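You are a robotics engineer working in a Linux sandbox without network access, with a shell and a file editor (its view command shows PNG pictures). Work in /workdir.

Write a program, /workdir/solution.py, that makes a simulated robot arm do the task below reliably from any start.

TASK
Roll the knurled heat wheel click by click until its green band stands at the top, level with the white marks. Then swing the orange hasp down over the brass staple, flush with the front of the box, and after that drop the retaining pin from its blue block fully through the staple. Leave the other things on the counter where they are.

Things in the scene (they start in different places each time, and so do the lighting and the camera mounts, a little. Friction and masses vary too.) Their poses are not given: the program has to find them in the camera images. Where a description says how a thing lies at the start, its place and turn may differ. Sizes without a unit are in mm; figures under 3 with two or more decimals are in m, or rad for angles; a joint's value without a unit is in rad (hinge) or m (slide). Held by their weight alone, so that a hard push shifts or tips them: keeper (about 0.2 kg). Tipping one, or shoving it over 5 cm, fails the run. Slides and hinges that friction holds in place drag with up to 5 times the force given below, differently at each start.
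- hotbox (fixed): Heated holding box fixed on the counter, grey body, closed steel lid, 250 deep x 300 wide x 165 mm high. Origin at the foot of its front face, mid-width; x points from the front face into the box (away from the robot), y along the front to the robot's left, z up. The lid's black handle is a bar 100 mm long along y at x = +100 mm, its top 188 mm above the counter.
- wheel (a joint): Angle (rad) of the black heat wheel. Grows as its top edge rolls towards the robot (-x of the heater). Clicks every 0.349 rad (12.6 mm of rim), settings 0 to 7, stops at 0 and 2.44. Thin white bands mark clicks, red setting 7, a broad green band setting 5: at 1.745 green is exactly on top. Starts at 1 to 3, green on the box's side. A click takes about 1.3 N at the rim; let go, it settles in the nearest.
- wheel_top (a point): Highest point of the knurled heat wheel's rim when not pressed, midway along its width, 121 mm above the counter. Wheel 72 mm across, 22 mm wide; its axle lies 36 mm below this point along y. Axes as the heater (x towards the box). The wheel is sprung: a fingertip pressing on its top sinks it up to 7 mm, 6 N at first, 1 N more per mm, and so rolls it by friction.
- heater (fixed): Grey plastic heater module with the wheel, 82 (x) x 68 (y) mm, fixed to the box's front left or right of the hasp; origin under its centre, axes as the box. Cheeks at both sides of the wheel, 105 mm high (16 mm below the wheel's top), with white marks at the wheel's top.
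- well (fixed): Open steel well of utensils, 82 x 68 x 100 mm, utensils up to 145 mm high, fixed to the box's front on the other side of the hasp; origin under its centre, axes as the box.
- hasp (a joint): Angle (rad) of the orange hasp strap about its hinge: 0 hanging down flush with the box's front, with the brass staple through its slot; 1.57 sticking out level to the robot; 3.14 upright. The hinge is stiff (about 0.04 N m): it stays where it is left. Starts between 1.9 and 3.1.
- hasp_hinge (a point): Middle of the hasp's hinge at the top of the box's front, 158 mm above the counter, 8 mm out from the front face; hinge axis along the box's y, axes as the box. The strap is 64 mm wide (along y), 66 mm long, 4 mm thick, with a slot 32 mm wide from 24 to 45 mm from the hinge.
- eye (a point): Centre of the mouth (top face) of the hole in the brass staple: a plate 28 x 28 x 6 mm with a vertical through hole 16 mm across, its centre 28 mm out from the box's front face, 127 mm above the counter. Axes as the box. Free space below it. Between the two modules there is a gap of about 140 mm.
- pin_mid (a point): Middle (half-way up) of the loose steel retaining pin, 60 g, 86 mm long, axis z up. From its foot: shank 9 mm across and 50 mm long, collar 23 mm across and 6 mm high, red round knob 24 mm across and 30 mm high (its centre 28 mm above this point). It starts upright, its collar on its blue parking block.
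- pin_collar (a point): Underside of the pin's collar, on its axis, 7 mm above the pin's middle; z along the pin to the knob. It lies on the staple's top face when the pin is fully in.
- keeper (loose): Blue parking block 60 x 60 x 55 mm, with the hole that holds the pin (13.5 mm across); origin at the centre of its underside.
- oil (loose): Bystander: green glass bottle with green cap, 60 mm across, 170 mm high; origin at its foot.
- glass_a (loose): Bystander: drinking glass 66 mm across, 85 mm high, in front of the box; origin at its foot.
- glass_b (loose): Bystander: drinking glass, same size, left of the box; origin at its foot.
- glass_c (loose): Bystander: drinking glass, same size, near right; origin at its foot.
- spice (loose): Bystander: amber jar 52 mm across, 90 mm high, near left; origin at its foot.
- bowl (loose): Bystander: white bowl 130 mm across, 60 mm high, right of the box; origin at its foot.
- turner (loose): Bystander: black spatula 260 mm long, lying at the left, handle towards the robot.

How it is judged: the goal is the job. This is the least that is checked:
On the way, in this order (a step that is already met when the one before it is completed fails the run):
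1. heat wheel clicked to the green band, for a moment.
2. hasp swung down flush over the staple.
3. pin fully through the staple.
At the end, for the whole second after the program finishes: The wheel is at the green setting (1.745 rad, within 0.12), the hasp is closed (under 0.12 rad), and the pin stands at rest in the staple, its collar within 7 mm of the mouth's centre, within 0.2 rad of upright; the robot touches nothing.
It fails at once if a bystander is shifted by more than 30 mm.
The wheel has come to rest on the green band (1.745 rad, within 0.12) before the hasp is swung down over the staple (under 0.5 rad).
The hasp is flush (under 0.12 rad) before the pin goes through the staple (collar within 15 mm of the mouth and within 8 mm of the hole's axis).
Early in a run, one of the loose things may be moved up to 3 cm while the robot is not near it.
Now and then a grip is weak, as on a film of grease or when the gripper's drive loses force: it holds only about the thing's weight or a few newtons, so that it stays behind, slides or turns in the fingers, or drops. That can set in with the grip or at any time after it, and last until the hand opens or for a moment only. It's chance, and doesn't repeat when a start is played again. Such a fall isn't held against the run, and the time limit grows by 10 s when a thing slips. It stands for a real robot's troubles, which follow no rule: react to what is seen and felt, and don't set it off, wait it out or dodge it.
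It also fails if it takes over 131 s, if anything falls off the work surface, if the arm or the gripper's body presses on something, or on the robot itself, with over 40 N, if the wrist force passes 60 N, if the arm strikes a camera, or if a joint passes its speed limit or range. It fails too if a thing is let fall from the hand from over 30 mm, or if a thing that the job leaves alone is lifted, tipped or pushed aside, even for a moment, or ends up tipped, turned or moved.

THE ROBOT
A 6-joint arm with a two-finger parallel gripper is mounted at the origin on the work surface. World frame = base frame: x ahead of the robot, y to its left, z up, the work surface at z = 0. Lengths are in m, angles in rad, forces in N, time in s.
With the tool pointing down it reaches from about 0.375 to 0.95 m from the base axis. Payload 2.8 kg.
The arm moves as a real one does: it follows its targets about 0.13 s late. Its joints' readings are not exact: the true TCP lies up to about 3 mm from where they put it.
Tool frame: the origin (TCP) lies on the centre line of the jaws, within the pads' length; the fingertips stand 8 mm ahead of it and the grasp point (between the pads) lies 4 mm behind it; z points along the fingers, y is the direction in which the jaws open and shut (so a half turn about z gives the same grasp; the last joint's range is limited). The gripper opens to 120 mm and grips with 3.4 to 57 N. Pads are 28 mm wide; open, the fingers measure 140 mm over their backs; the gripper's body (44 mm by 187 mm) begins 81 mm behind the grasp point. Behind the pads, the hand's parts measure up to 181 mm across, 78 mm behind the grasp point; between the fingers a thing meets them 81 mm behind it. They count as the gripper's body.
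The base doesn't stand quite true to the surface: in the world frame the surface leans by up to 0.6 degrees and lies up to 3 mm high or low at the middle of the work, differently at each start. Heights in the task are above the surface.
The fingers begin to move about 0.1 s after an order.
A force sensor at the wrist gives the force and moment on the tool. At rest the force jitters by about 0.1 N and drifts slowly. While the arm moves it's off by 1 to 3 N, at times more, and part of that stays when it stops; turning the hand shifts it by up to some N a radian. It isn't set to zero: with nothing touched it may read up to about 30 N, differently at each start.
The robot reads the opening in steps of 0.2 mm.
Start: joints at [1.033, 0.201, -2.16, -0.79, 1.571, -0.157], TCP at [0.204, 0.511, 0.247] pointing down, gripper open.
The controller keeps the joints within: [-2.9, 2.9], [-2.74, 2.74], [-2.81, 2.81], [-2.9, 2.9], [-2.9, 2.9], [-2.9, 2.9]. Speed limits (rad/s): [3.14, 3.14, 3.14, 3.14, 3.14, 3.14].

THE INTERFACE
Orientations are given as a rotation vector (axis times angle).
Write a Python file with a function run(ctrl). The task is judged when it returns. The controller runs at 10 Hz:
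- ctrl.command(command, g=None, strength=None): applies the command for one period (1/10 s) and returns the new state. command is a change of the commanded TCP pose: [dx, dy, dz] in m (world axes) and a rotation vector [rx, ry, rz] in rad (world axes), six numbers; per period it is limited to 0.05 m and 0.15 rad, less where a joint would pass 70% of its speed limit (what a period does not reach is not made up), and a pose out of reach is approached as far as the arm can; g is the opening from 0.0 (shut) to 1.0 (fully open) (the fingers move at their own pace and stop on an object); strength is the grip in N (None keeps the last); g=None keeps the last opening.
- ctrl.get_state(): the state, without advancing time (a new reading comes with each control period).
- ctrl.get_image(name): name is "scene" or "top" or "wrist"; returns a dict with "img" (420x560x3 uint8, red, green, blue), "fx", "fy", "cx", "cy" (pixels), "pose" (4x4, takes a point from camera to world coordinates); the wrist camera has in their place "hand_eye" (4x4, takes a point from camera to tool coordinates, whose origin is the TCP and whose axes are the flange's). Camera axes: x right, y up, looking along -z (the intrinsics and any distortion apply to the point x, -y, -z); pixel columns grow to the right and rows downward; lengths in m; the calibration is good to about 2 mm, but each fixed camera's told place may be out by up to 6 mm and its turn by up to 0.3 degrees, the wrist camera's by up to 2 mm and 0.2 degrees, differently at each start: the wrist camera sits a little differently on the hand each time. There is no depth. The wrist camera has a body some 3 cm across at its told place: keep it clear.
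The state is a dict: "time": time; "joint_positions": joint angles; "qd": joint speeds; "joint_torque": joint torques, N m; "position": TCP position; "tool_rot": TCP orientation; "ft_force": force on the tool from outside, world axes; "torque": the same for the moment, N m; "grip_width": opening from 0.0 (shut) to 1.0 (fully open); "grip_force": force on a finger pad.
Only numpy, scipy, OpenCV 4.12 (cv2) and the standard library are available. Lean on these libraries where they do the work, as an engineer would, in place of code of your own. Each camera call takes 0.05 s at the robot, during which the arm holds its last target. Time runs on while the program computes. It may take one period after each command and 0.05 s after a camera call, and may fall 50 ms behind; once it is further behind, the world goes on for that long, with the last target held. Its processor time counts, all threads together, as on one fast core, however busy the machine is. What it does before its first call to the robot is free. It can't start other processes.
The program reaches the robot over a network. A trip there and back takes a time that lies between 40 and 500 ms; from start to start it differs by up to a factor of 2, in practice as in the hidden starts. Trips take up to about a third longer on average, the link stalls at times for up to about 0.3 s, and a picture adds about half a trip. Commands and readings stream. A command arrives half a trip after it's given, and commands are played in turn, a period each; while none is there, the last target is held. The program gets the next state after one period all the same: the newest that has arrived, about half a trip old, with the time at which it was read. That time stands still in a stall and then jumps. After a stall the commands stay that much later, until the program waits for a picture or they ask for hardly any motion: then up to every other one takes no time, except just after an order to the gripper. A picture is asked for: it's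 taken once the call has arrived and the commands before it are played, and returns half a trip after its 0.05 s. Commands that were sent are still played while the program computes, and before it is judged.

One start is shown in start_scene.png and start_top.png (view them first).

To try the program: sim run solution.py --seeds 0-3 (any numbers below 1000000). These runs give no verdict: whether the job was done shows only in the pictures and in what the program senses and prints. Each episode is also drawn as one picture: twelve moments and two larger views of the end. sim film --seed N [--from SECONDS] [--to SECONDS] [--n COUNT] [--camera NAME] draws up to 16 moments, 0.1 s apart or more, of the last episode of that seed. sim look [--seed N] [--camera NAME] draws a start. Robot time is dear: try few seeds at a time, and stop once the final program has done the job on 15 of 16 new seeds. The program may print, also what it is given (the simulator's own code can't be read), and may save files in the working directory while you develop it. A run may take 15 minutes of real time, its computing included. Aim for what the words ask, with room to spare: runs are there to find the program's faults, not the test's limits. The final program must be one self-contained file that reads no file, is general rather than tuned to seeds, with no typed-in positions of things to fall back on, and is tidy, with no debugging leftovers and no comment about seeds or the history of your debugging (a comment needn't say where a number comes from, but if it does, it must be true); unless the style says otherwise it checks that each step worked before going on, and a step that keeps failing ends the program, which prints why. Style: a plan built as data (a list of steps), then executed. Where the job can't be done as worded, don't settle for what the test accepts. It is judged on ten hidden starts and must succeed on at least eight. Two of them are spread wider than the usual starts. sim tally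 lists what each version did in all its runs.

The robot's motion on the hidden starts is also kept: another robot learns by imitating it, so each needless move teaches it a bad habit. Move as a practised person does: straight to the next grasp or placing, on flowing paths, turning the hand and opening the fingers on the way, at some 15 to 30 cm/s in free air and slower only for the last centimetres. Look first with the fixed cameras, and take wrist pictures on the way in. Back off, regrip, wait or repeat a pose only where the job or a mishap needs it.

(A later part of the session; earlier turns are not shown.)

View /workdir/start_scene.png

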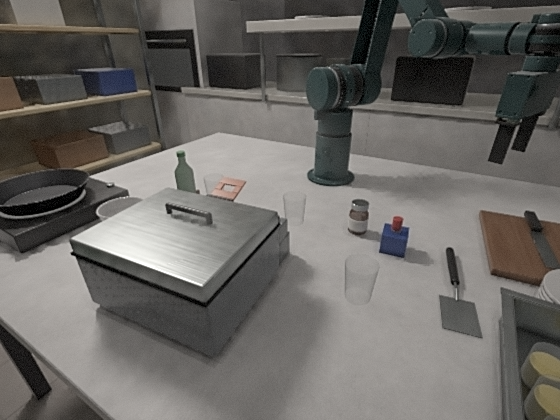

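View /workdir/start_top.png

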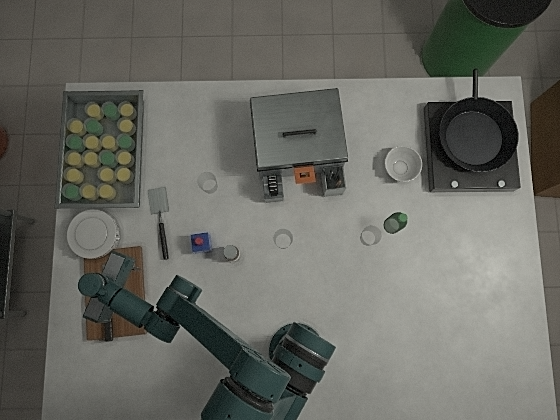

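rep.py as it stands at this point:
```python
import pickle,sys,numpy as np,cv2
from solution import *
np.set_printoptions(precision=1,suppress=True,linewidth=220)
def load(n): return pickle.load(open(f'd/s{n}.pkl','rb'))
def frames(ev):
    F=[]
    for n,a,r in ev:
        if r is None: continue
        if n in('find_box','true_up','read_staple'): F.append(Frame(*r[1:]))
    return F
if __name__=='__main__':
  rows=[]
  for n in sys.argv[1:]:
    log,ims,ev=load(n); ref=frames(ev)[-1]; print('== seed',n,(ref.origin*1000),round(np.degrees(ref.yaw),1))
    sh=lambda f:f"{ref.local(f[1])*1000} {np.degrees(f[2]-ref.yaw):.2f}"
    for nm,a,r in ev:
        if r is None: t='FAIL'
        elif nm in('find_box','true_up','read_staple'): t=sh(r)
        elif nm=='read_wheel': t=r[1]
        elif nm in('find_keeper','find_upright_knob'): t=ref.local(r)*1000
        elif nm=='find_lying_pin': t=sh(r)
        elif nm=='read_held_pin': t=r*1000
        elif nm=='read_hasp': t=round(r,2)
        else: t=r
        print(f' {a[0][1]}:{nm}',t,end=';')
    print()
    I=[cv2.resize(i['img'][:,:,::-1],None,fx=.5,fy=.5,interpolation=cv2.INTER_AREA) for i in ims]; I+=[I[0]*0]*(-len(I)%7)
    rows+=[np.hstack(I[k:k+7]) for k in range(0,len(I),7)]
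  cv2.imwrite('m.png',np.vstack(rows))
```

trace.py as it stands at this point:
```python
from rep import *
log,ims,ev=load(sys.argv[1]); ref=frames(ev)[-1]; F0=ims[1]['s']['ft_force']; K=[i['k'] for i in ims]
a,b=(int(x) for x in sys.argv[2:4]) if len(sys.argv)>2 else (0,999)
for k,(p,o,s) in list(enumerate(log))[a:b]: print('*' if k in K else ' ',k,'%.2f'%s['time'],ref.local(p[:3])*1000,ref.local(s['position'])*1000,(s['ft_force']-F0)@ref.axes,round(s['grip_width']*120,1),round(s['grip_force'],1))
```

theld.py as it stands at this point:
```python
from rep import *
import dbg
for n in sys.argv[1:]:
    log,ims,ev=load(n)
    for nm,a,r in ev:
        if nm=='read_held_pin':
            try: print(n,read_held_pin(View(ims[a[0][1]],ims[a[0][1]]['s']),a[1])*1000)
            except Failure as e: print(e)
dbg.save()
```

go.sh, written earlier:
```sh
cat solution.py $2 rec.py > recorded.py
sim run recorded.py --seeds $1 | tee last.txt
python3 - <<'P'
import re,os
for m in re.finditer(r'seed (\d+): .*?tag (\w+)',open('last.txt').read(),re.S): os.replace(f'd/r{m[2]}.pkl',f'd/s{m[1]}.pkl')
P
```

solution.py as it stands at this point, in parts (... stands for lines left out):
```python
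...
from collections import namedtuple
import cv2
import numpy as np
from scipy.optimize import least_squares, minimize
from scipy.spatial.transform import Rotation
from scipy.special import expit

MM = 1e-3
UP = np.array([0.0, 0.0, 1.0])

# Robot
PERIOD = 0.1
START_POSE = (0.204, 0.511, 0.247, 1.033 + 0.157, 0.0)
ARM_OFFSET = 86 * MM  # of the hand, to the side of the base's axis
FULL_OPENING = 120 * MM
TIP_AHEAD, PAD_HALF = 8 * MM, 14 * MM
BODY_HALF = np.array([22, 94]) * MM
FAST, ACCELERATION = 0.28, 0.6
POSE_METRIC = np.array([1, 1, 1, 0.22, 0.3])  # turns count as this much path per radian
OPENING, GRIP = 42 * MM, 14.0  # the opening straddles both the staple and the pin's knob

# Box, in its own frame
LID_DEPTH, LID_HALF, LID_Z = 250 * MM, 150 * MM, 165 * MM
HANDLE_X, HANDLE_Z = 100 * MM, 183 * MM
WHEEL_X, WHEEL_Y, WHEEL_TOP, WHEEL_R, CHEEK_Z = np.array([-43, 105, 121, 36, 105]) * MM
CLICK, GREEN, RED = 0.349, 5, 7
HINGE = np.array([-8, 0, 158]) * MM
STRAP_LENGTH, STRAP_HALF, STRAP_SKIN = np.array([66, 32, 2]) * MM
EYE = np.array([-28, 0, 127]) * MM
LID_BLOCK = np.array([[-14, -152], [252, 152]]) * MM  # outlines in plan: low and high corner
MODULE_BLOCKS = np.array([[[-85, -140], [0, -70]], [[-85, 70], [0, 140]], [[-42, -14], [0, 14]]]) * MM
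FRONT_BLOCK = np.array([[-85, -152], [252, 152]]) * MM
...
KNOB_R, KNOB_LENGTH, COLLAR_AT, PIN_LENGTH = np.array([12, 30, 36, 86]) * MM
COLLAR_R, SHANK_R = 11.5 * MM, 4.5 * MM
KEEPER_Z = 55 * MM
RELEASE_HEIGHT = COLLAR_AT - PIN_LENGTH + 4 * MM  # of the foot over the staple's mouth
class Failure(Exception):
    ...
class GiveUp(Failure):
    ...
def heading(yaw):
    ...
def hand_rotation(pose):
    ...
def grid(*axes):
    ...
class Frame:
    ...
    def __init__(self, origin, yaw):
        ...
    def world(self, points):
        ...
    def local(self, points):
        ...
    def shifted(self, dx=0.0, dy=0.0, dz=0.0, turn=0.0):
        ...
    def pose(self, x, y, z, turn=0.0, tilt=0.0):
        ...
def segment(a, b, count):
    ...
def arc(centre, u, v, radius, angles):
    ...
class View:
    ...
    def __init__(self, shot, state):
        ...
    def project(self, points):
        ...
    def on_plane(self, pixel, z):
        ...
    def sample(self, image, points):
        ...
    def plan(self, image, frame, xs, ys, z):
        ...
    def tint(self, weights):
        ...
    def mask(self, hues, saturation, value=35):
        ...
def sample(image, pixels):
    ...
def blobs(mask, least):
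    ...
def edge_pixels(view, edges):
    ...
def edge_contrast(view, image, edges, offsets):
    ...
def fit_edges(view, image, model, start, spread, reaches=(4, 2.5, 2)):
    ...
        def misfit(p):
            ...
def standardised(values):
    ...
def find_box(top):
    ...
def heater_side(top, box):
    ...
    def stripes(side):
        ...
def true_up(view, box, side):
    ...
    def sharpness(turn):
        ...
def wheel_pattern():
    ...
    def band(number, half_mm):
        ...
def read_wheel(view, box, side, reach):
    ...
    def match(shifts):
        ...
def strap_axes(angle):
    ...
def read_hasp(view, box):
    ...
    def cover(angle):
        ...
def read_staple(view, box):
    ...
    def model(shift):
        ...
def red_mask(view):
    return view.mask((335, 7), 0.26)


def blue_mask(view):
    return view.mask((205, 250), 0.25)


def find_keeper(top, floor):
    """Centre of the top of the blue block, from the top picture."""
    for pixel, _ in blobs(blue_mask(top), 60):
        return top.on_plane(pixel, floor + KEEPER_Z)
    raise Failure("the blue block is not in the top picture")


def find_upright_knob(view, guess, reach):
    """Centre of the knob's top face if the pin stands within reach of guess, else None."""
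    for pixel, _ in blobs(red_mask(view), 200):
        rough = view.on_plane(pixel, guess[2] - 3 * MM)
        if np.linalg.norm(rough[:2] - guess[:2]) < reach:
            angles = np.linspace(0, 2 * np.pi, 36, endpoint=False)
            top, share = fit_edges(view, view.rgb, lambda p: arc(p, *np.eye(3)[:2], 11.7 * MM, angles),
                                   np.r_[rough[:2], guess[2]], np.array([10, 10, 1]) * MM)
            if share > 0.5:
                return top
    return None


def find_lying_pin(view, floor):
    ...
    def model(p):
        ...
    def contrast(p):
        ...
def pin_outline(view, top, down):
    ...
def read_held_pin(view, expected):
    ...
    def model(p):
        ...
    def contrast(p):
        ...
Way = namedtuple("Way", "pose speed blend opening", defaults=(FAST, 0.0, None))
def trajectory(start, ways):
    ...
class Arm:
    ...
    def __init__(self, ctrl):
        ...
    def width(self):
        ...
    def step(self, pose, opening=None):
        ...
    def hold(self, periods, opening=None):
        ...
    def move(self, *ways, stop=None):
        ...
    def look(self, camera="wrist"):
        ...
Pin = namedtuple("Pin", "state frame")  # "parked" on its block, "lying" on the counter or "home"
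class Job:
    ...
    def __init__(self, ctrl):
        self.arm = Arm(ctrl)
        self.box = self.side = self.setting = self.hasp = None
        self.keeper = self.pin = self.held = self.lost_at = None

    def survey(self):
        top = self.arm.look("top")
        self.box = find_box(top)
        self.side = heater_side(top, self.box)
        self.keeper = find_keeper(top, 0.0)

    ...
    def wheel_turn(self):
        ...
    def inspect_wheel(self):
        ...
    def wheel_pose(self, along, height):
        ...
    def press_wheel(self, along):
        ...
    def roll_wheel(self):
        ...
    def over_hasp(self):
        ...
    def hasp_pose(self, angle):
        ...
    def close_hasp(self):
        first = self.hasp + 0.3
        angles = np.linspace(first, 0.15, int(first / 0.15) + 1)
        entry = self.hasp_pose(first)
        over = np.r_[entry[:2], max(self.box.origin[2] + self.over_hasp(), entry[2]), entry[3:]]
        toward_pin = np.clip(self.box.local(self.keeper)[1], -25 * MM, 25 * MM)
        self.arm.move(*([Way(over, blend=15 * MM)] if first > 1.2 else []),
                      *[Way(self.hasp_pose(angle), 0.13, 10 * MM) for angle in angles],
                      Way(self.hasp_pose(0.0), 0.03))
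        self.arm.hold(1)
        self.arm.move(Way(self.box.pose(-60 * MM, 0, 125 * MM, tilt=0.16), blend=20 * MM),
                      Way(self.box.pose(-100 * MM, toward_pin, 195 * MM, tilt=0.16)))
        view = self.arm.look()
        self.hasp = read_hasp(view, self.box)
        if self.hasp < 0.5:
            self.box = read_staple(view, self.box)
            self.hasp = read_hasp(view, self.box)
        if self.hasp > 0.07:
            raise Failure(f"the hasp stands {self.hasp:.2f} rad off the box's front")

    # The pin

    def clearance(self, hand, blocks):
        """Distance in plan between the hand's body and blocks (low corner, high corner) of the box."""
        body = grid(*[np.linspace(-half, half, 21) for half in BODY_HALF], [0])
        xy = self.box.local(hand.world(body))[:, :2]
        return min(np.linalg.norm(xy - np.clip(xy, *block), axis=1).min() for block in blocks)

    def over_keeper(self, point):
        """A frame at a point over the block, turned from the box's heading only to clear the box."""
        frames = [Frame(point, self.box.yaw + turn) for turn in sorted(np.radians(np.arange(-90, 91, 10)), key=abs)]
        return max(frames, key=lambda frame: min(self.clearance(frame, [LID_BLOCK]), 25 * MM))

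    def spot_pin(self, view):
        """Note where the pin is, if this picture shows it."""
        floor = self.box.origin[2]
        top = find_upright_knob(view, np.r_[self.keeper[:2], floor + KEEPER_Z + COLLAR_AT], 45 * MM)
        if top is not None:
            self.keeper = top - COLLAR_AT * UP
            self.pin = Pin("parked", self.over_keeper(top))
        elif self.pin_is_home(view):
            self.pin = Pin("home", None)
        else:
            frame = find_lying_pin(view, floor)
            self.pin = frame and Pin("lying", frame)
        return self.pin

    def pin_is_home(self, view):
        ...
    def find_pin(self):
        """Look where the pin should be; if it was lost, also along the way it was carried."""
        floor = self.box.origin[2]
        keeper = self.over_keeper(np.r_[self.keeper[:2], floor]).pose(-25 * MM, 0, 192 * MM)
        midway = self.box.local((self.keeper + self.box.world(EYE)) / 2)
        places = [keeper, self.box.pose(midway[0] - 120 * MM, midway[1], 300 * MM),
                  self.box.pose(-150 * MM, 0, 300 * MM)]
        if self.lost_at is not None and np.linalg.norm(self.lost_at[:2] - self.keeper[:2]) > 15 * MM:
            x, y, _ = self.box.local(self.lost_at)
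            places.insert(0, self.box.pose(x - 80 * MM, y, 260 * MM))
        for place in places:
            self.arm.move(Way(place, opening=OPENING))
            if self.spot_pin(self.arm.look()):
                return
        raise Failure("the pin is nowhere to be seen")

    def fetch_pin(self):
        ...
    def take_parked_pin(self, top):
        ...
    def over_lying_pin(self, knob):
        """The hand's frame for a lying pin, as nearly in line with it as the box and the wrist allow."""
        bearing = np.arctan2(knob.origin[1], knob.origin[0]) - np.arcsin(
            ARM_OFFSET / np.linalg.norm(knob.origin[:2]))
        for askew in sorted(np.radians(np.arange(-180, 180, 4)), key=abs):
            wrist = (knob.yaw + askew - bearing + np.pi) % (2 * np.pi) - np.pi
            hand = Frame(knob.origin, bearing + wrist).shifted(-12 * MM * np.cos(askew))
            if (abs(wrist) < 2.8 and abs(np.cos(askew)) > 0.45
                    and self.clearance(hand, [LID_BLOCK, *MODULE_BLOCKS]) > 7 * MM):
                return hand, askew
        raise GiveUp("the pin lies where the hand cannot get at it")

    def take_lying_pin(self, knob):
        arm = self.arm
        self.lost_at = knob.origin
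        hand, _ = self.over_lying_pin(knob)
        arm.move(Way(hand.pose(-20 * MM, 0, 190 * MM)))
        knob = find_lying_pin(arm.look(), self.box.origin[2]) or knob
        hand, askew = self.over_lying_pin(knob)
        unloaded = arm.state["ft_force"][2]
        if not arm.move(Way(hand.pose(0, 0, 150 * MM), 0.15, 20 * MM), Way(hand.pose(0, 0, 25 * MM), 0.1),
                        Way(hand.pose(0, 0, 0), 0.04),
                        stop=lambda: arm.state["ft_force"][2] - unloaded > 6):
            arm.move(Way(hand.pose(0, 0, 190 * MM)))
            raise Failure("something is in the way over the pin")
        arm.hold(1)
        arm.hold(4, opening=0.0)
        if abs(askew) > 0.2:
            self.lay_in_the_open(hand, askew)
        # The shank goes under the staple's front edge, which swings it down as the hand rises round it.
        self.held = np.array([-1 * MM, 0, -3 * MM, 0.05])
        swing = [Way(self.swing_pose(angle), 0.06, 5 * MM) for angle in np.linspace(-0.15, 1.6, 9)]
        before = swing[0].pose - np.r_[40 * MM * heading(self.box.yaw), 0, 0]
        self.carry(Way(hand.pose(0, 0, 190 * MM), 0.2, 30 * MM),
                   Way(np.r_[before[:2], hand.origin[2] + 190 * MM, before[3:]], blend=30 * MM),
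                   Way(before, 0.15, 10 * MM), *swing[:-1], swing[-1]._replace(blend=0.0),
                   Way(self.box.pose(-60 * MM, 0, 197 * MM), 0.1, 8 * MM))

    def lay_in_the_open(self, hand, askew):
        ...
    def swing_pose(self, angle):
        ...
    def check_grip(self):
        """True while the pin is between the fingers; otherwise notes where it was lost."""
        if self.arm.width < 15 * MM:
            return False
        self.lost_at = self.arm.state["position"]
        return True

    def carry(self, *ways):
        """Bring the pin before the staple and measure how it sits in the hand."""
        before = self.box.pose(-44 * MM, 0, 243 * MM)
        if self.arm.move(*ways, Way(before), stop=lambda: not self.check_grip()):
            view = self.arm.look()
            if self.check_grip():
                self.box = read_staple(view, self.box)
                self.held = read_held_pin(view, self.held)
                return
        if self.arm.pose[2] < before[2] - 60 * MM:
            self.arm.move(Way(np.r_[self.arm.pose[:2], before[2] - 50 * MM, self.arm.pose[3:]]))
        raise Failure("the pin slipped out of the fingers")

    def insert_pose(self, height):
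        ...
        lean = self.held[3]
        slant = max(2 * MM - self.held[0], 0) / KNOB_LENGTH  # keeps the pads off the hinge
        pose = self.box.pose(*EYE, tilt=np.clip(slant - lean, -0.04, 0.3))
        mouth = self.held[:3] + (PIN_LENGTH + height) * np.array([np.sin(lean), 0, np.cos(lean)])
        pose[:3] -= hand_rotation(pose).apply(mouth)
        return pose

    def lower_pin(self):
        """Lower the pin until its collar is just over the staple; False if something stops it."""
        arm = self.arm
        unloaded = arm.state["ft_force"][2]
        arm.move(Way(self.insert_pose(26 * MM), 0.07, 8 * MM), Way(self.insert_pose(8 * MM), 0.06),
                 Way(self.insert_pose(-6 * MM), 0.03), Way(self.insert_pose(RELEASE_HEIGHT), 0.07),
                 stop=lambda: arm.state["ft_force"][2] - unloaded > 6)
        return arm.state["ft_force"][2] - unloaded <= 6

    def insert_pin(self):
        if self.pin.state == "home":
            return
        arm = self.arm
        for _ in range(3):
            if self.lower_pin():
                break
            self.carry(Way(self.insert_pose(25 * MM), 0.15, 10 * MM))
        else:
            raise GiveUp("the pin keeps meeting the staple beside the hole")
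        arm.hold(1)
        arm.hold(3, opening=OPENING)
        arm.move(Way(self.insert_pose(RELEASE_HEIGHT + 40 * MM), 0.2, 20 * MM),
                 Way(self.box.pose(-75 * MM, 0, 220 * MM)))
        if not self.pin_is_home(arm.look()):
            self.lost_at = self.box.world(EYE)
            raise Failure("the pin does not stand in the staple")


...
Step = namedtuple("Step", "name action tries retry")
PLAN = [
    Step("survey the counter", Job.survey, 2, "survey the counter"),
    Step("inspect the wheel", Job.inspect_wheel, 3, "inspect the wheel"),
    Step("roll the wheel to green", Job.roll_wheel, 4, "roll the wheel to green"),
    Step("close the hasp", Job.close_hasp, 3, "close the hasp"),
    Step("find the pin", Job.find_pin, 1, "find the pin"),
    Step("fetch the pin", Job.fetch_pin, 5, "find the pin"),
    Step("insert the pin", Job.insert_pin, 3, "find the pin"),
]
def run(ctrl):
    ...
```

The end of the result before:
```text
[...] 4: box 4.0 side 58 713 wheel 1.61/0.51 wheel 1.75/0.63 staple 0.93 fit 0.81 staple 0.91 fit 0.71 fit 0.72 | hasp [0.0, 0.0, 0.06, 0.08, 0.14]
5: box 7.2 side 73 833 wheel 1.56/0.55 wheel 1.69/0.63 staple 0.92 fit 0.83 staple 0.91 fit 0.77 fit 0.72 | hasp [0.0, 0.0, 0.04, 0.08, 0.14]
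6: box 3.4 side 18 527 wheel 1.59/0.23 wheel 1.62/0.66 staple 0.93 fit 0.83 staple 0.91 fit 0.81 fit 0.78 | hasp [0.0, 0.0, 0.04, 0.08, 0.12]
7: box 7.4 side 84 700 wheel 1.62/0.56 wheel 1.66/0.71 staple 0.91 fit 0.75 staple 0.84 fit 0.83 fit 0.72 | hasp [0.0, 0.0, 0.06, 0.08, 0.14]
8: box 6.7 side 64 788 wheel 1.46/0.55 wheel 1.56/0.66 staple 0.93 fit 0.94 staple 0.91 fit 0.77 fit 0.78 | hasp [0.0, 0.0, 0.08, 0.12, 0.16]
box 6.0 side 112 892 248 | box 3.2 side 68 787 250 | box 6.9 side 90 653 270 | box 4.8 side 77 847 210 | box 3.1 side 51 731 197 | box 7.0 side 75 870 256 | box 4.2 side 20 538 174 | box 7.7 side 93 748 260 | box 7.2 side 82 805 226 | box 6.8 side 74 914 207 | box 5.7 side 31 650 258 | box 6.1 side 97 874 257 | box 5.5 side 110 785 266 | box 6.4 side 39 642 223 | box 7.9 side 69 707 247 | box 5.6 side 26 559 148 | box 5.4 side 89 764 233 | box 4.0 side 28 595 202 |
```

```bash
cd /workdir; python3 - <<'E'
s=open('solution.py').read()
def rep(a,b):
    global s
    assert s.count(a)==1,a
    s=s.replace(a,b)
a=s.index('def find_keeper('); b=s.index('def find_upright_knob')
s=s[:a]+'''def find_keeper(view):
    """Middle of the blue block in a fixed camera's picture, or None."""
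    for pixel, _ in blobs(blue_mask(view), 50):
        middle = view.on_plane(pixel, 0.75 * KEEPER_Z)
        if middle[0] > 0 and MIN_REACH - 0.05 < np.linalg.norm(middle[:2]) < MAX_REACH:
            return middle
    return None


def stands_on_blue(view, knob_top):
    ring = arc(knob_top - COLLAR_AT * UP, *np.eye(3)[:2], 22 * MM, np.linspace(0, 2 * np.pi, 24))[:, 0]
    return view.sample(np.float32(blue_mask(view)), ring).mean() > 0.45


'''+s[b:]
rep("        self.keeper = find_keeper(top, 0.0)\n",'''        self.keeper = find_keeper(top)
        if self.keeper is None:
            self.keeper = find_keeper(self.arm.look("scene"))
        if self.keeper is None:
            raise Failure("the blue block is not in sight")
''')
rep("ARM_OFFSET = 86","MIN_REACH, MAX_REACH = 0.375, 0.95\nARM_OFFSET = 86")
rep('''floor + KEEPER_Z + COLLAR_AT], 45 * MM)
        if top is not None:
            self.keeper = top - COLLAR_AT * UP
''','''floor + KEEPER_Z + COLLAR_AT], 70 * MM)
        if top is not None and stands_on_blue(view, top):
            self.keeper = top - COLLAR_AT * UP
''')
rep('''    def clearance(self, hand, blocks):
        """Distance in plan between the hand's body and blocks (low corner, high corner) of the box."""
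        body = grid(*[np.linspace(-half, half, 21) for half in BODY_HALF], [0])
        xy = self.box.local(hand.world(body))[:, :2]
''','''    def clearance(self, hand, blocks, size=BODY_HALF):
        """Distance in plan between a part of the hand and blocks given in the box's frame."""
        part = grid(*[np.linspace(-half, half, 21) for half in size], [0])
        xy = self.box.local(hand.world(part))[:, :2]
''')
rep('''        frames = [Frame(point, self.box.yaw + turn) for turn in sorted(np.radians(np.arange(-90, 91, 10)), key=abs)]
''','''        turns = sorted(np.radians(np.arange(-90, 91, 10)), key=abs)
        frames = [Frame(point, self.box.yaw + turn) for turn in turns]
''')
a=s.index("        bearing = np.arctan2(knob"); b=s.index("    def take_lying_pin")
s=s[:a]+'''        reach = np.linalg.norm(knob.origin[:2])
        if not MIN_REACH < reach < MAX_REACH:
            raise GiveUp("the pin lies out of reach")
        bearing = np.arctan2(knob.origin[1], knob.origin[0]) - np.arcsin(ARM_OFFSET / reach)
        keeper = self.box.local(self.keeper)[:2] + np.array([[-34], [34]]) * MM
        for askew in sorted(np.radians(np.arange(-180, 180, 4)), key=abs):
            wrist = (knob.yaw + askew - bearing + np.pi) % (2 * np.pi) - np.pi
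            hand = Frame(knob.origin, bearing + wrist).shifted(-12 * MM * np.cos(askew))
            if (abs(wrist) < WRIST_RANGE and abs(np.cos(askew)) > 0.45
                    and self.clearance(hand, [LID_BLOCK, *MODULE_BLOCKS]) > 7 * MM
                    and self.clearance(hand, [keeper], FINGERS_HALF) > 0):
                return hand, askew
        raise GiveUp("the pin lies where the hand cannot get at it")

'''+s[b:]
rep("BODY_HALF = np.array([22, 94]) * MM\n","BODY_HALF, FINGERS_HALF = np.array([[22, 94], [14, 31]]) * MM\nWRIST_RANGE = 2.8\n")
rep('''                self.box = read_staple(view, self.box)
                self.held = read_held_pin(view, self.held)
                return
''','''                try:
                    self.held = read_held_pin(view, self.held)
                    self.box = read_staple(view, self.box)
                except Failure as why:
                    print(f"Going on by the earlier pictures: {why}.")
                return
''')
a=s.index("    def lower_pin"); b=s.index("    def insert_pin")
s=s[:a]+'''    def lower_pin(self):
        """Lower the pin until its collar is at the staple; False if it is lost or its foot is stopped."""
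        arm = self.arm
        unloaded = arm.state["ft_force"][2]
        felt_at = []

        def hindered():
            if arm.state["ft_force"][2] - unloaded > 6:
                felt_at.append(arm.state["position"][2])
            return bool(felt_at) or not self.check_grip()

        if arm.move(Way(self.insert_pose(26 * MM), 0.07, 8 * MM), Way(self.insert_pose(8 * MM), 0.06),
                    Way(self.insert_pose(-6 * MM), 0.03), Way(self.insert_pose(RELEASE_HEIGHT), 0.07),
                    stop=hindered):
            return True
        return bool(felt_at) and felt_at[0] < self.insert_pose(-25 * MM)[2]

'''+s[b:]
rep('''        """True while the pin is between the fingers; otherwise notes where it was lost."""''','''        """True while the pin is between the fingers; keeps note of where it last was."""''')
s=s.replace("self.lost_at","self.last_seen")
open('solution.py','w').write(s)
E
awk 'length>112{print FILENAME": "FNR": "length}' solution.py; python3 - <<'E'
import pickle
from rep import *
for n in (2,3,4):
    log,ims,ev=pickle.load(open(f'd/drop/s{n}.pkl','rb'))
    print(find_keeper(View(ims[0],ims[0]['s']))*1000,find_keeper(View(ims[7],ims[7]['s'])))
P=pickle.load(open('d/p0.pkl','rb'));print(find_keeper(View(P['scene'],P['s'])))
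for n in range(3,9):
    log,ims,ev=load(n)
    for nm,a,r in ev:
        if nm=='find_upright_knob': v=View(ims[a[0][1]],ims[a[0][1]]['s']);ring = arc(r - COLLAR_AT * UP, *np.eye(3)[:2], 22 * MM, np.linspace(0, 2 * np.pi, 24))[:, 0];print(round(float(view:=v.sample(np.float32(blue_mask(v)), ring).mean()),2),end=' ')
E
sed -i 's/>0.03: _dr/>0.07: _dr/' drop.py; bash go.sh 6-8 drop.py; python3 rep.py 6 7 8
```

View /workdir/m.png

```text
solution.py: 435: 116
[ 458.7 -404.2   41.3] [ 0.5 -0.4  0. ]
[ 361.7 -418.7   41.3] [ 0.4 -0.4  0. ]
[ 512.5 -194.5   41.3] None
None
0.83 0.0 0.96 0.0 0.87 0.0 0.91 0.0 0.9 0.0 0.84 0.0 seed 6: ran (24.75 s, 0.58 s of it while the program computed)
  peaks (forces smoothed over 0.04 s; joint_speed as a share of its limit): {'wrist_N': 8.85, 'joint_speed': 0.38}
  printed:
    Could not fetch the pin: the pin slipped out of the fingers. Trying again.
    Stopped: could not fetch the pin: the pin lies where the hand cannot get at it.
    tag 042f5868
seed 7: ran (41.8 s, 0.4 s of it while the program computed)
  peaks (forces smoothed over 0.04 s; joint_speed as a share of its limit): {'wrist_N': 10.99, 'joint_speed': 0.4}
  printed:
    Could not fetch the pin: the pin slipped out of the fingers. Trying again.
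    Done: the wheel is on green, the hasp is shut and the pin stands in the staple.
    tag 045aefe1
seed 8: ran (47.82 s, 0.78 s of it while the program computed)
  peaks (forces smoothed over 0.04 s; joint_speed as a share of its limit): {'wrist_N': 26.1, 'joint_speed': 0.42}
  printed:
    Could not fetch the pin: the pin slipped out of the fingers. Trying again.
    Done: the wheel is on green, the hasp is shut and the pin stands in the staple.
    tag 040cfe27
seed 6 drawn, picture: /workdir/pics/film_21_6.png
seed 7 drawn, picture: /workdir/pics/film_21_7.png
seed 8 drawn, picture: /workdir/pics/film_21_8.png
3 run
== seed 6 [658.9   7.6   1.1] 3.5
 0:find_box [ 0.8  2.8 -1.1] -1.00; 0:heater_side 1; 0:find_keeper [-203.3 -297.1   40.1]; 1:read_wheel 2; 1:true_up [ 1.   1.  -1.1] 0.05; 1:read_hasp 1.98; 2:read_wheel 5; 2:true_up [-0.2  1.1  0. ] 0.00; 2:read_hasp 2.02; 3:read_hasp 0.0; 3:read_staple [0. 0. 0.] 0.00; 3:read_hasp 0.0; 4:find_upright_knob [-197.3 -298.3   89.8]; 5:find_upright_knob FAIL; 5:find_upright_knob FAIL; 5:find_lying_pin [-106.8 -130.2   12. ] 242.67;
== seed 7 [670.6 108.6   2.1] -21.0
 0:find_box [ 0.9 -6.1 -2.1] 1.05; 0:heater_side -1; 0:find_keeper [  57.1 -425.4   39.2]; 1:read_wheel 3; 1:true_up [ 0.8 -0.7 -2.1] -0.15; 1:read_hasp 2.34; 2:read_wheel 5; 2:true_up [ 1.3 -0.2  0. ] 0.00; 2:read_hasp 2.28; 3:read_hasp 0.04; 3:read_staple [-1.2 -0.4  0. ] 0.00; 3:read_hasp 0.0; 4:find_upright_knob [  65.7 -425.8   94.1]; 5:find_upright_knob FAIL; 5:find_upright_knob FAIL; 5:find_lying_pin [  20.7 -242.1   12. ] 274.14; 6:find_lying_pin [  21.  -240.6   12. ] 276.77; 7:read_held_pin [-1.  -0.1  1.  40.8]; 7:read_staple [0. 0. 0.] 0.00; 8:find_upright_knob [-27.3   2.4 163.6];
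== seed 8 [611.2  -9.9  -0.5] -20.6
 0:find_box [-1.9 -3.4  0.5] 0.55; 0:heater_side 1; 0:find_keeper [-322.4  296.1   41.7]; 1:read_wheel 3; 1:true_up [-3.2  1.1  0.5] 0.05; 1:read_hasp 2.4; 2:read_wheel 5; 2:true_up [-2.2  1.1  0. ] 0.00; 2:read_hasp 2.38; 3:read_hasp 0.0; 3:read_staple [-2.7  0.9  0. ] 0.00; 3:read_hasp 0.04; 4:find_upright_knob [-326.4  302.2   90.1]; 5:find_upright_knob FAIL; 5:find_upright_knob FAIL; 5:find_lying_pin [-192.2  153.7   12. ] 133.84; 6:find_lying_pin [-189.6  154.    12. ] 133.87; 7:read_held_pin [-1.   0.4  3.7 16.3]; 7:read_staple [-0.3  0.6  0. ] 0.00; 8:read_held_pin [   5.4   -0.2   -7.  -116.8]; 8:read_staple [0. 0. 0.] 0.00; 9:find_upright_knob [-27.9  -0.8 157.3];
```

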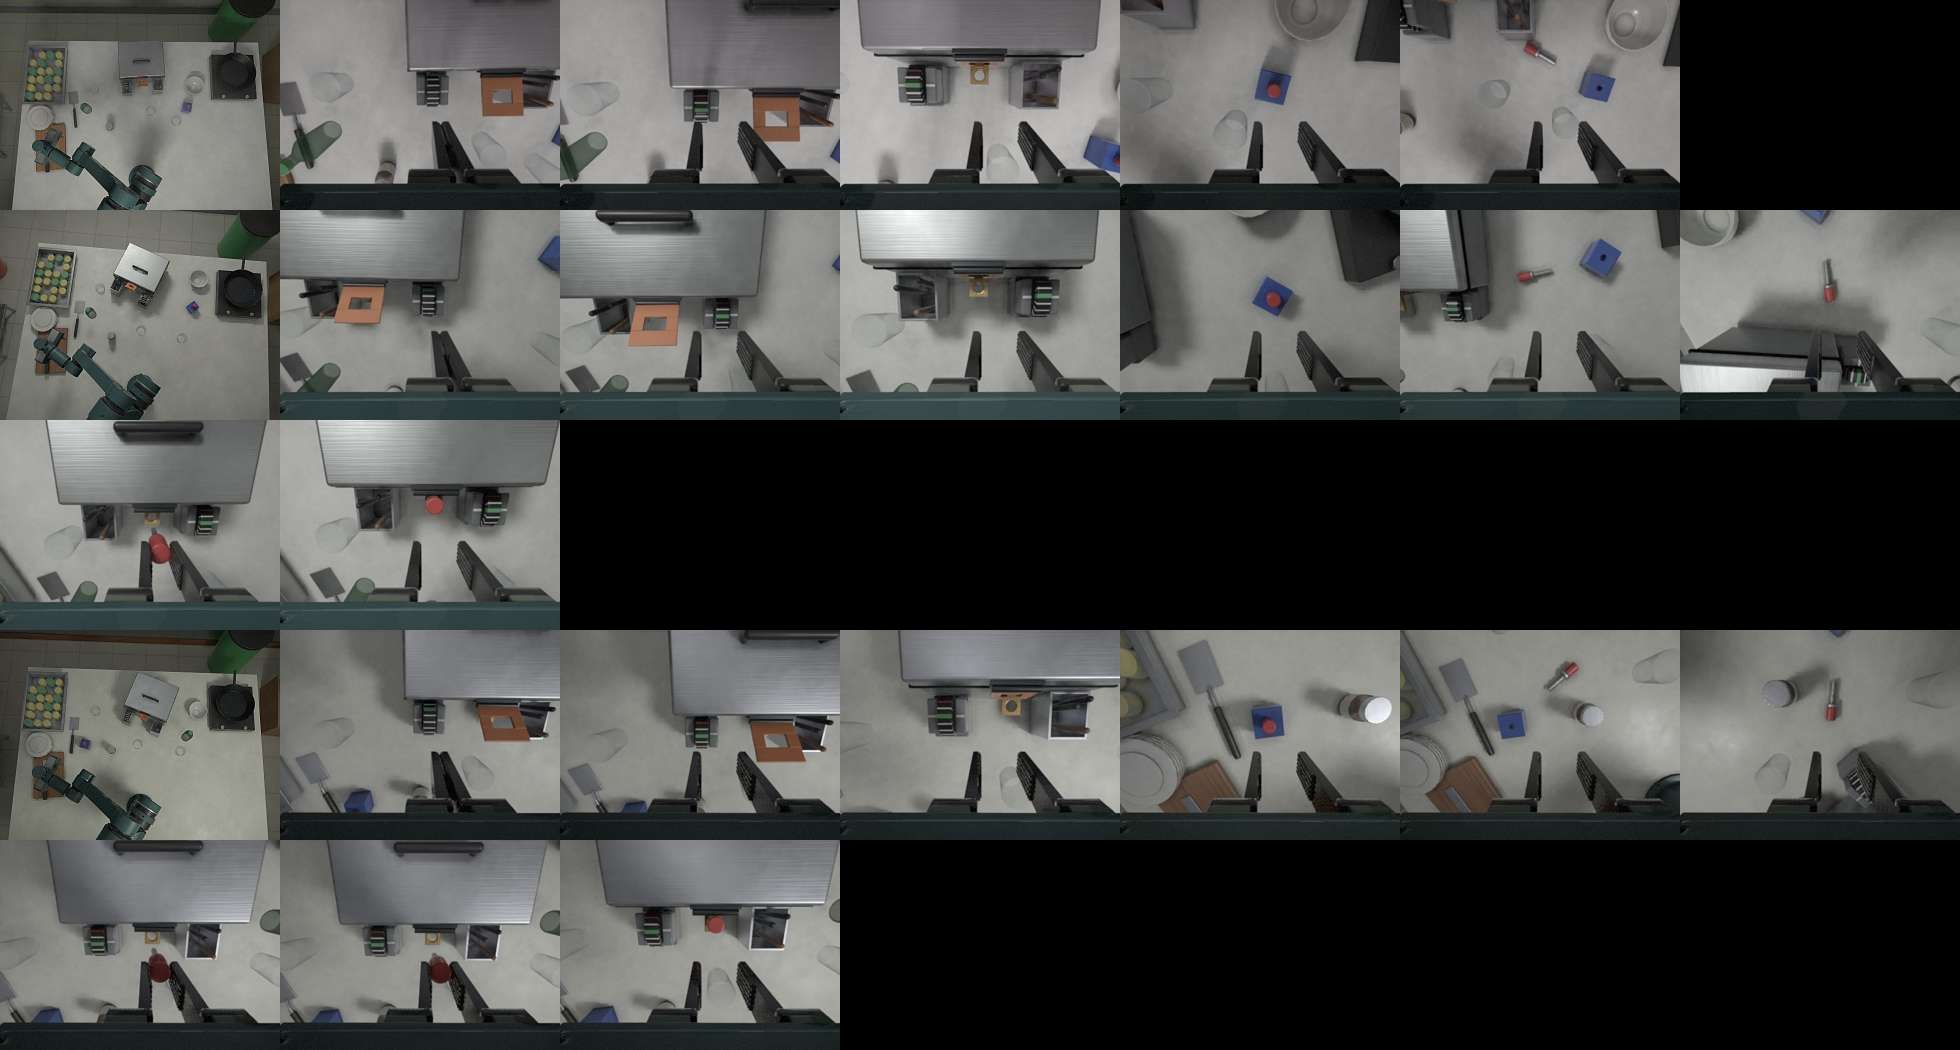

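```bash
cd /workdir; python3 trace.py 8 335 420; python3 theld.py 7 8
```

View /workdir/m.png

```text
  335 37.44 [-46.7   0.9 243. ] [-53.2  -0.4 225.2] [ 0.8  0.5 -0.1] 23.5 14.0
  336 37.50 [-46.7   0.9 243. ] [-51.4  -0.1 230.7] [-0.1 -0.3 -0. ] 23.5 14.0
* 337 38.16 [-45.9   0.9 242.9] [-46.6   1.  242.2] [-0.2  0.3 -0.9] 23.5 14.0
  338 38.28 [-43.9   0.9 242.7] [-46.5   0.9 242.4] [ 0.   0.2 -0.7] 23.5 14.0
  339 38.38 [-41.9   1.  242.5] [-46.3   0.7 242.4] [-0.1  0.2 -0.7] 23.5 14.0
  340 38.48 [-39.8   1.  241.4] [-46.3   0.7 242.4] [-0.1  0.1 -0.6] 23.5 14.0
  341 38.59 [-38.3   1.  236.7] [-42.7   1.4 245.5] [ 1.   0.4 -0.2] 23.5 14.0
  342 38.68 [-37.7   1.  231. ] [-40.8   1.1 247.1] [ 0.8  0.6 -0.6] 23.5 14.0
  343 38.78 [-37.1   1.  225.4] [-40.    0.3 246.6] [-0.1  0.3 -0.7] 23.5 14.0
  344 38.89 [-36.8   1.  221.9] [-37.7  -0.3 245.3] [ 0.3 -0.3 -0.7] 23.5 14.0
  345 38.98 [-36.5   1.  219.1] [-36.1  -0.7 242.1] [ 0.5 -0.1 -0.1] 23.5 14.0
  346 39.08 [-36.2   1.  216.2] [-35.5  -1.  236. ] [ 0.8 -0.3 -0.6] 23.5 14.0
  347 39.16 [-35.9   1.  213.3] [-35.5  -1.  231.2] [ 0.1  0.4 -0.5] 23.5 14.0
  348 39.27 [-35.6   1.  210.4] [-35.7  -0.4 224.9] [ 0.6 -0.2 -0.9] 23.5 14.0
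  349 39.39 [-35.1   1.  205.1] [-35.6   0.3 220.4] [ 0.3 -0.4 -0.1] 23.5 14.0
  350 39.48 [-34.4   1.  198.4] [-35.5   0.6 217.9] [ 1.   0.  -0.7] 23.5 14.0
  351 39.57 [-33.7   1.  191.7] [-35.3   0.7 215.1] [ 0.5 -0.1 -0.6] 23.5 14.0
  352 39.67 [-33.1   1.  184.9] [-35.1   0.8 212.1] [ 0.2 -0.2 -0.5] 23.5 14.0
  353 39.77 [-32.4   1.  178.2] [-34.5   1.  208. ] [ 0.2  0.3 -0.2] 23.5 14.0
  354 39.80 [-31.8   1.  172.5] [-34.2   1.  206.8] [-4.2 -0.8  8.2] 23.5 14.0
  355 39.98 [-32.1   1.  175.3] [-25.6   2.5 205.2] [-0.1 -0.6 23.9] 23.5 14.1
  356 40.08 [-33.    1.  183.8] [-25.1   3.1 198.3] [5.  2.5 2.8] 23.5 13.9
  357 40.17 [-34.3   1.  197.3] [-34.2   0.6 182.8] [ 0.4 -0.7 -1.6] 23.5 14.0
  358 40.27 [-35.8   1.  211.8] [-31.9   1.2 180.2] [ 0.7 -1.2 -0.7] 23.5 14.0
  359 40.36 [-37.2   1.  226. ] [-31.8   1.5 175.1] [ 0.3  0.5 -1. ] 23.5 14.0
  360 40.44 [-38.5   1.  236.7] [-32.5   1.2 172.8] [ 0.1 -0.  -2.1] 23.5 14.0
  361 40.58 [-40.5   0.9 241.7] [-33.6   0.9 176.8] [ 0.3 -0.5 -2.5] 23.5 14.0
  362 40.68 [-42.6   0.8 242.4] [-35.3   0.5 189.8] [ 2.7  0.  -0.3] 23.5 14.0
  363 40.77 [-43.9   0.7 242.9] [-37.5   0.1 200.5] [ 2.   0.7 -2. ] 23.5 14.0
  364 40.89 [-44.3   0.6 243. ] [-39.1  -0.2 217.9] [ 0.2  0.3 -0.3] 23.5 14.0
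  365 40.98 [-44.3   0.6 243. ] [-40.2  -0.4 228.3] [ 0.2  0.5 -0.3] 23.5 14.0
  366 41.08 [-44.3   0.6 243. ] [-42.   -0.5 234.5] [-0.4 -0.4  0. ] 23.5 14.0
  367 41.19 [-44.3   0.6 243. ] [-44.5   0.5 237.5] [ 0.1  0.4 -0.6] 23.5 14.0
* 368 42.16 [-43.5   0.6 242.2] [-43.9   0.4 242.4] [-0.1  0.3 -0.8] 23.5 14.0
  369 42.23 [-41.5   0.4 240.2] [-43.8   0.4 242.5] [-0.  -0.1 -0.6] 23.5 14.0
  370 42.38 [-39.4   0.3 238.2] [-43.8   0.4 242.5] [ 0.   0.  -0.7] 23.5 14.0
  371 42.48 [-37.3   0.2 236.2] [-43.8   0.4 242.5] [ 0.3  0.  -0.7] 23.5 14.0
  372 42.58 [-35.3   0.  234.1] [-42.    0.8 244.1] [ 0.1 -0.3 -1.1] 23.5 14.0
  373 42.67 [-33.4  -0.1 231. ] [-38.4   1.5 247.2] [0.6 0.7 0.6] 23.5 14.0
  374 42.74 [-32.6  -0.2 225.8] [-37.9   0.8 245.1] [ 0.5 -0.3 -0.6] 23.5 14.0
  375 42.77 [-32.5  -0.2 220. ] [-37.8   0.5 244.1] [-0.1 -0.2 -0.6] 23.5 14.0
  376 42.96 [-32.5  -0.2 214.4] [-33.5  -0.4 240.3] [ 0.5  0.3 -1.1] 23.5 14.0
  377 43.02 [-32.5  -0.2 211. ] [-32.1  -0.7 239. ] [ 0.1  0.4 -0.6] 23.5 14.0
  378 43.16 [-32.5  -0.2 208.1] [-30.4  -1.5 234.9] [-0.1  0.2  0.2] 23.5 14.0
  379 43.27 [-32.5  -0.2 205.2] [-29.9  -2.1 228.7] [ 0.2  0.6 -0.6] 23.5 14.0
  380 43.38 [-32.5  -0.2 202.3] [-30.9  -1.7 220.7] [ 0.5 -0.3 -1.1] 23.5 14.0
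  381 43.42 [-32.5  -0.2 199.4] [-31.   -1.5 218.6] [ 0.2 -0.4 -1. ] 23.5 14.0
  382 43.54 [-32.5  -0.2 194.1] [-31.6  -0.9 212.2] [-0.2 -0.  -1.1] 23.5 14.0
  383 43.68 [-32.5  -0.2 187.3] [-31.6  -0.5 208. ] [ 0.1 -0.3 -0.4] 23.5 14.0
  384 43.76 [-32.5  -0.2 180.6] [-31.7  -0.4 205.8] [ 0.4  0.6 -0.8] 23.5 14.0
  385 43.87 [-32.5  -0.2 173.8] [-31.8  -0.3 202.5] [ 0.4 -0.2 -0.3] 23.5 14.0
  386 43.91 [-32.5  -0.2 167.1] [-31.8  -0.3 201.3] [ 0.   0.2 -0.2] 23.5 14.0
  387 44.08 [-32.5  -0.2 161.4] [-31.6  -0.3 194.2] [-0.   0.5  0.6] 23.5 14.0
  388 44.17 [-32.5  -0.2 159.4] [-31.9  -0.3 187.4] [-0.2  0.4 -0. ] 23.5 14.0
  389 44.27 [-32.5  -0.2 159.4] [-32.   -0.4 181.1] [ 0.3 -0.1 -0.5] 23.5 14.0
  390 44.36 [-32.5  -0.2 159.4] [-31.9  -0.3 174.9] [ 0.5  0.1 -0.5] 23.5 14.0
  391 44.44 [-32.5  -0.2 159.4] [-31.9  -0.3 169.3] [ 0.3 -0.3 -0.6] 23.5 14.0
  392 44.58 [-32.5  -0.2 159.4] [-32.3  -0.5 161.5] [ 0.6  0.1 -1.3] 23.5 14.0
  393 44.67 [-32.5  -0.2 161.9] [-32.2  -0.4 159.1] [ 0.3 -0.1 -0.4] 23.9 0.6
  394 44.77 [-32.5  -0.2 169.3] [-31.6  -0.3 159.5] [0.6 0.1 0.9] 37.6 0.0
  395 44.88 [-32.6  -0.2 181.8] [-31.6  -0.3 159.4] [0.3 0.3 0.2] 41.7 0.0
  396 44.98 [-35.7  -0.2 195.3] [-31.6  -0.3 159.4] [ 0.6 -0.3  0.3] 41.9 0.0
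  397 45.07 [-43.8  -0.1 204.6] [-31.7  -0.3 159.5] [0.5 0.3 0.4] 41.9 0.0
  398 45.16 [-54.9  -0.1 210.3] [-33.6  -0.7 162.1] [ 0.5  0.3 -0.7] 41.9 0.0
  399 45.27 [-63.7  -0.  214.5] [-35.6  -1.1 172.8] [ 0.8 -0.7 -0.2] 41.9 0.0
  400 45.38 [-70.   -0.  217.6] [-38.6  -1.9 187.4] [0.2 0.6 0.6] 41.9 0.0
  401 45.44 [-73.7  -0.  219.4] [-41.8  -2.1 194.1] [0.2 0.6 0.4] 41.9 0.0
  402 45.58 [-75.  -0. 220.] [-53.4  -2.  204.7] [1.  0.5 0.1] 41.9 0.0
  403 45.67 [-75.  -0. 220.] [-61.1  -1.8 209.9] [ 0.2  0.7 -0.2] 41.9 0.0
  404 45.76 [-75.  -0. 220.] [-67.5  -1.8 213.5] [ 0.3 -0.5  0.7] 41.9 0.0
  405 45.81 [-75.  -0. 220.] [-70.2  -1.7 214.9] [-0.5  0.5  1. ] 41.9 0.0
7 [-1.  -0.1  1.  40.8]
8 [-1.   0.4  3.7 16.3]
8 [   5.4   -0.2   -7.  -116.8]
```

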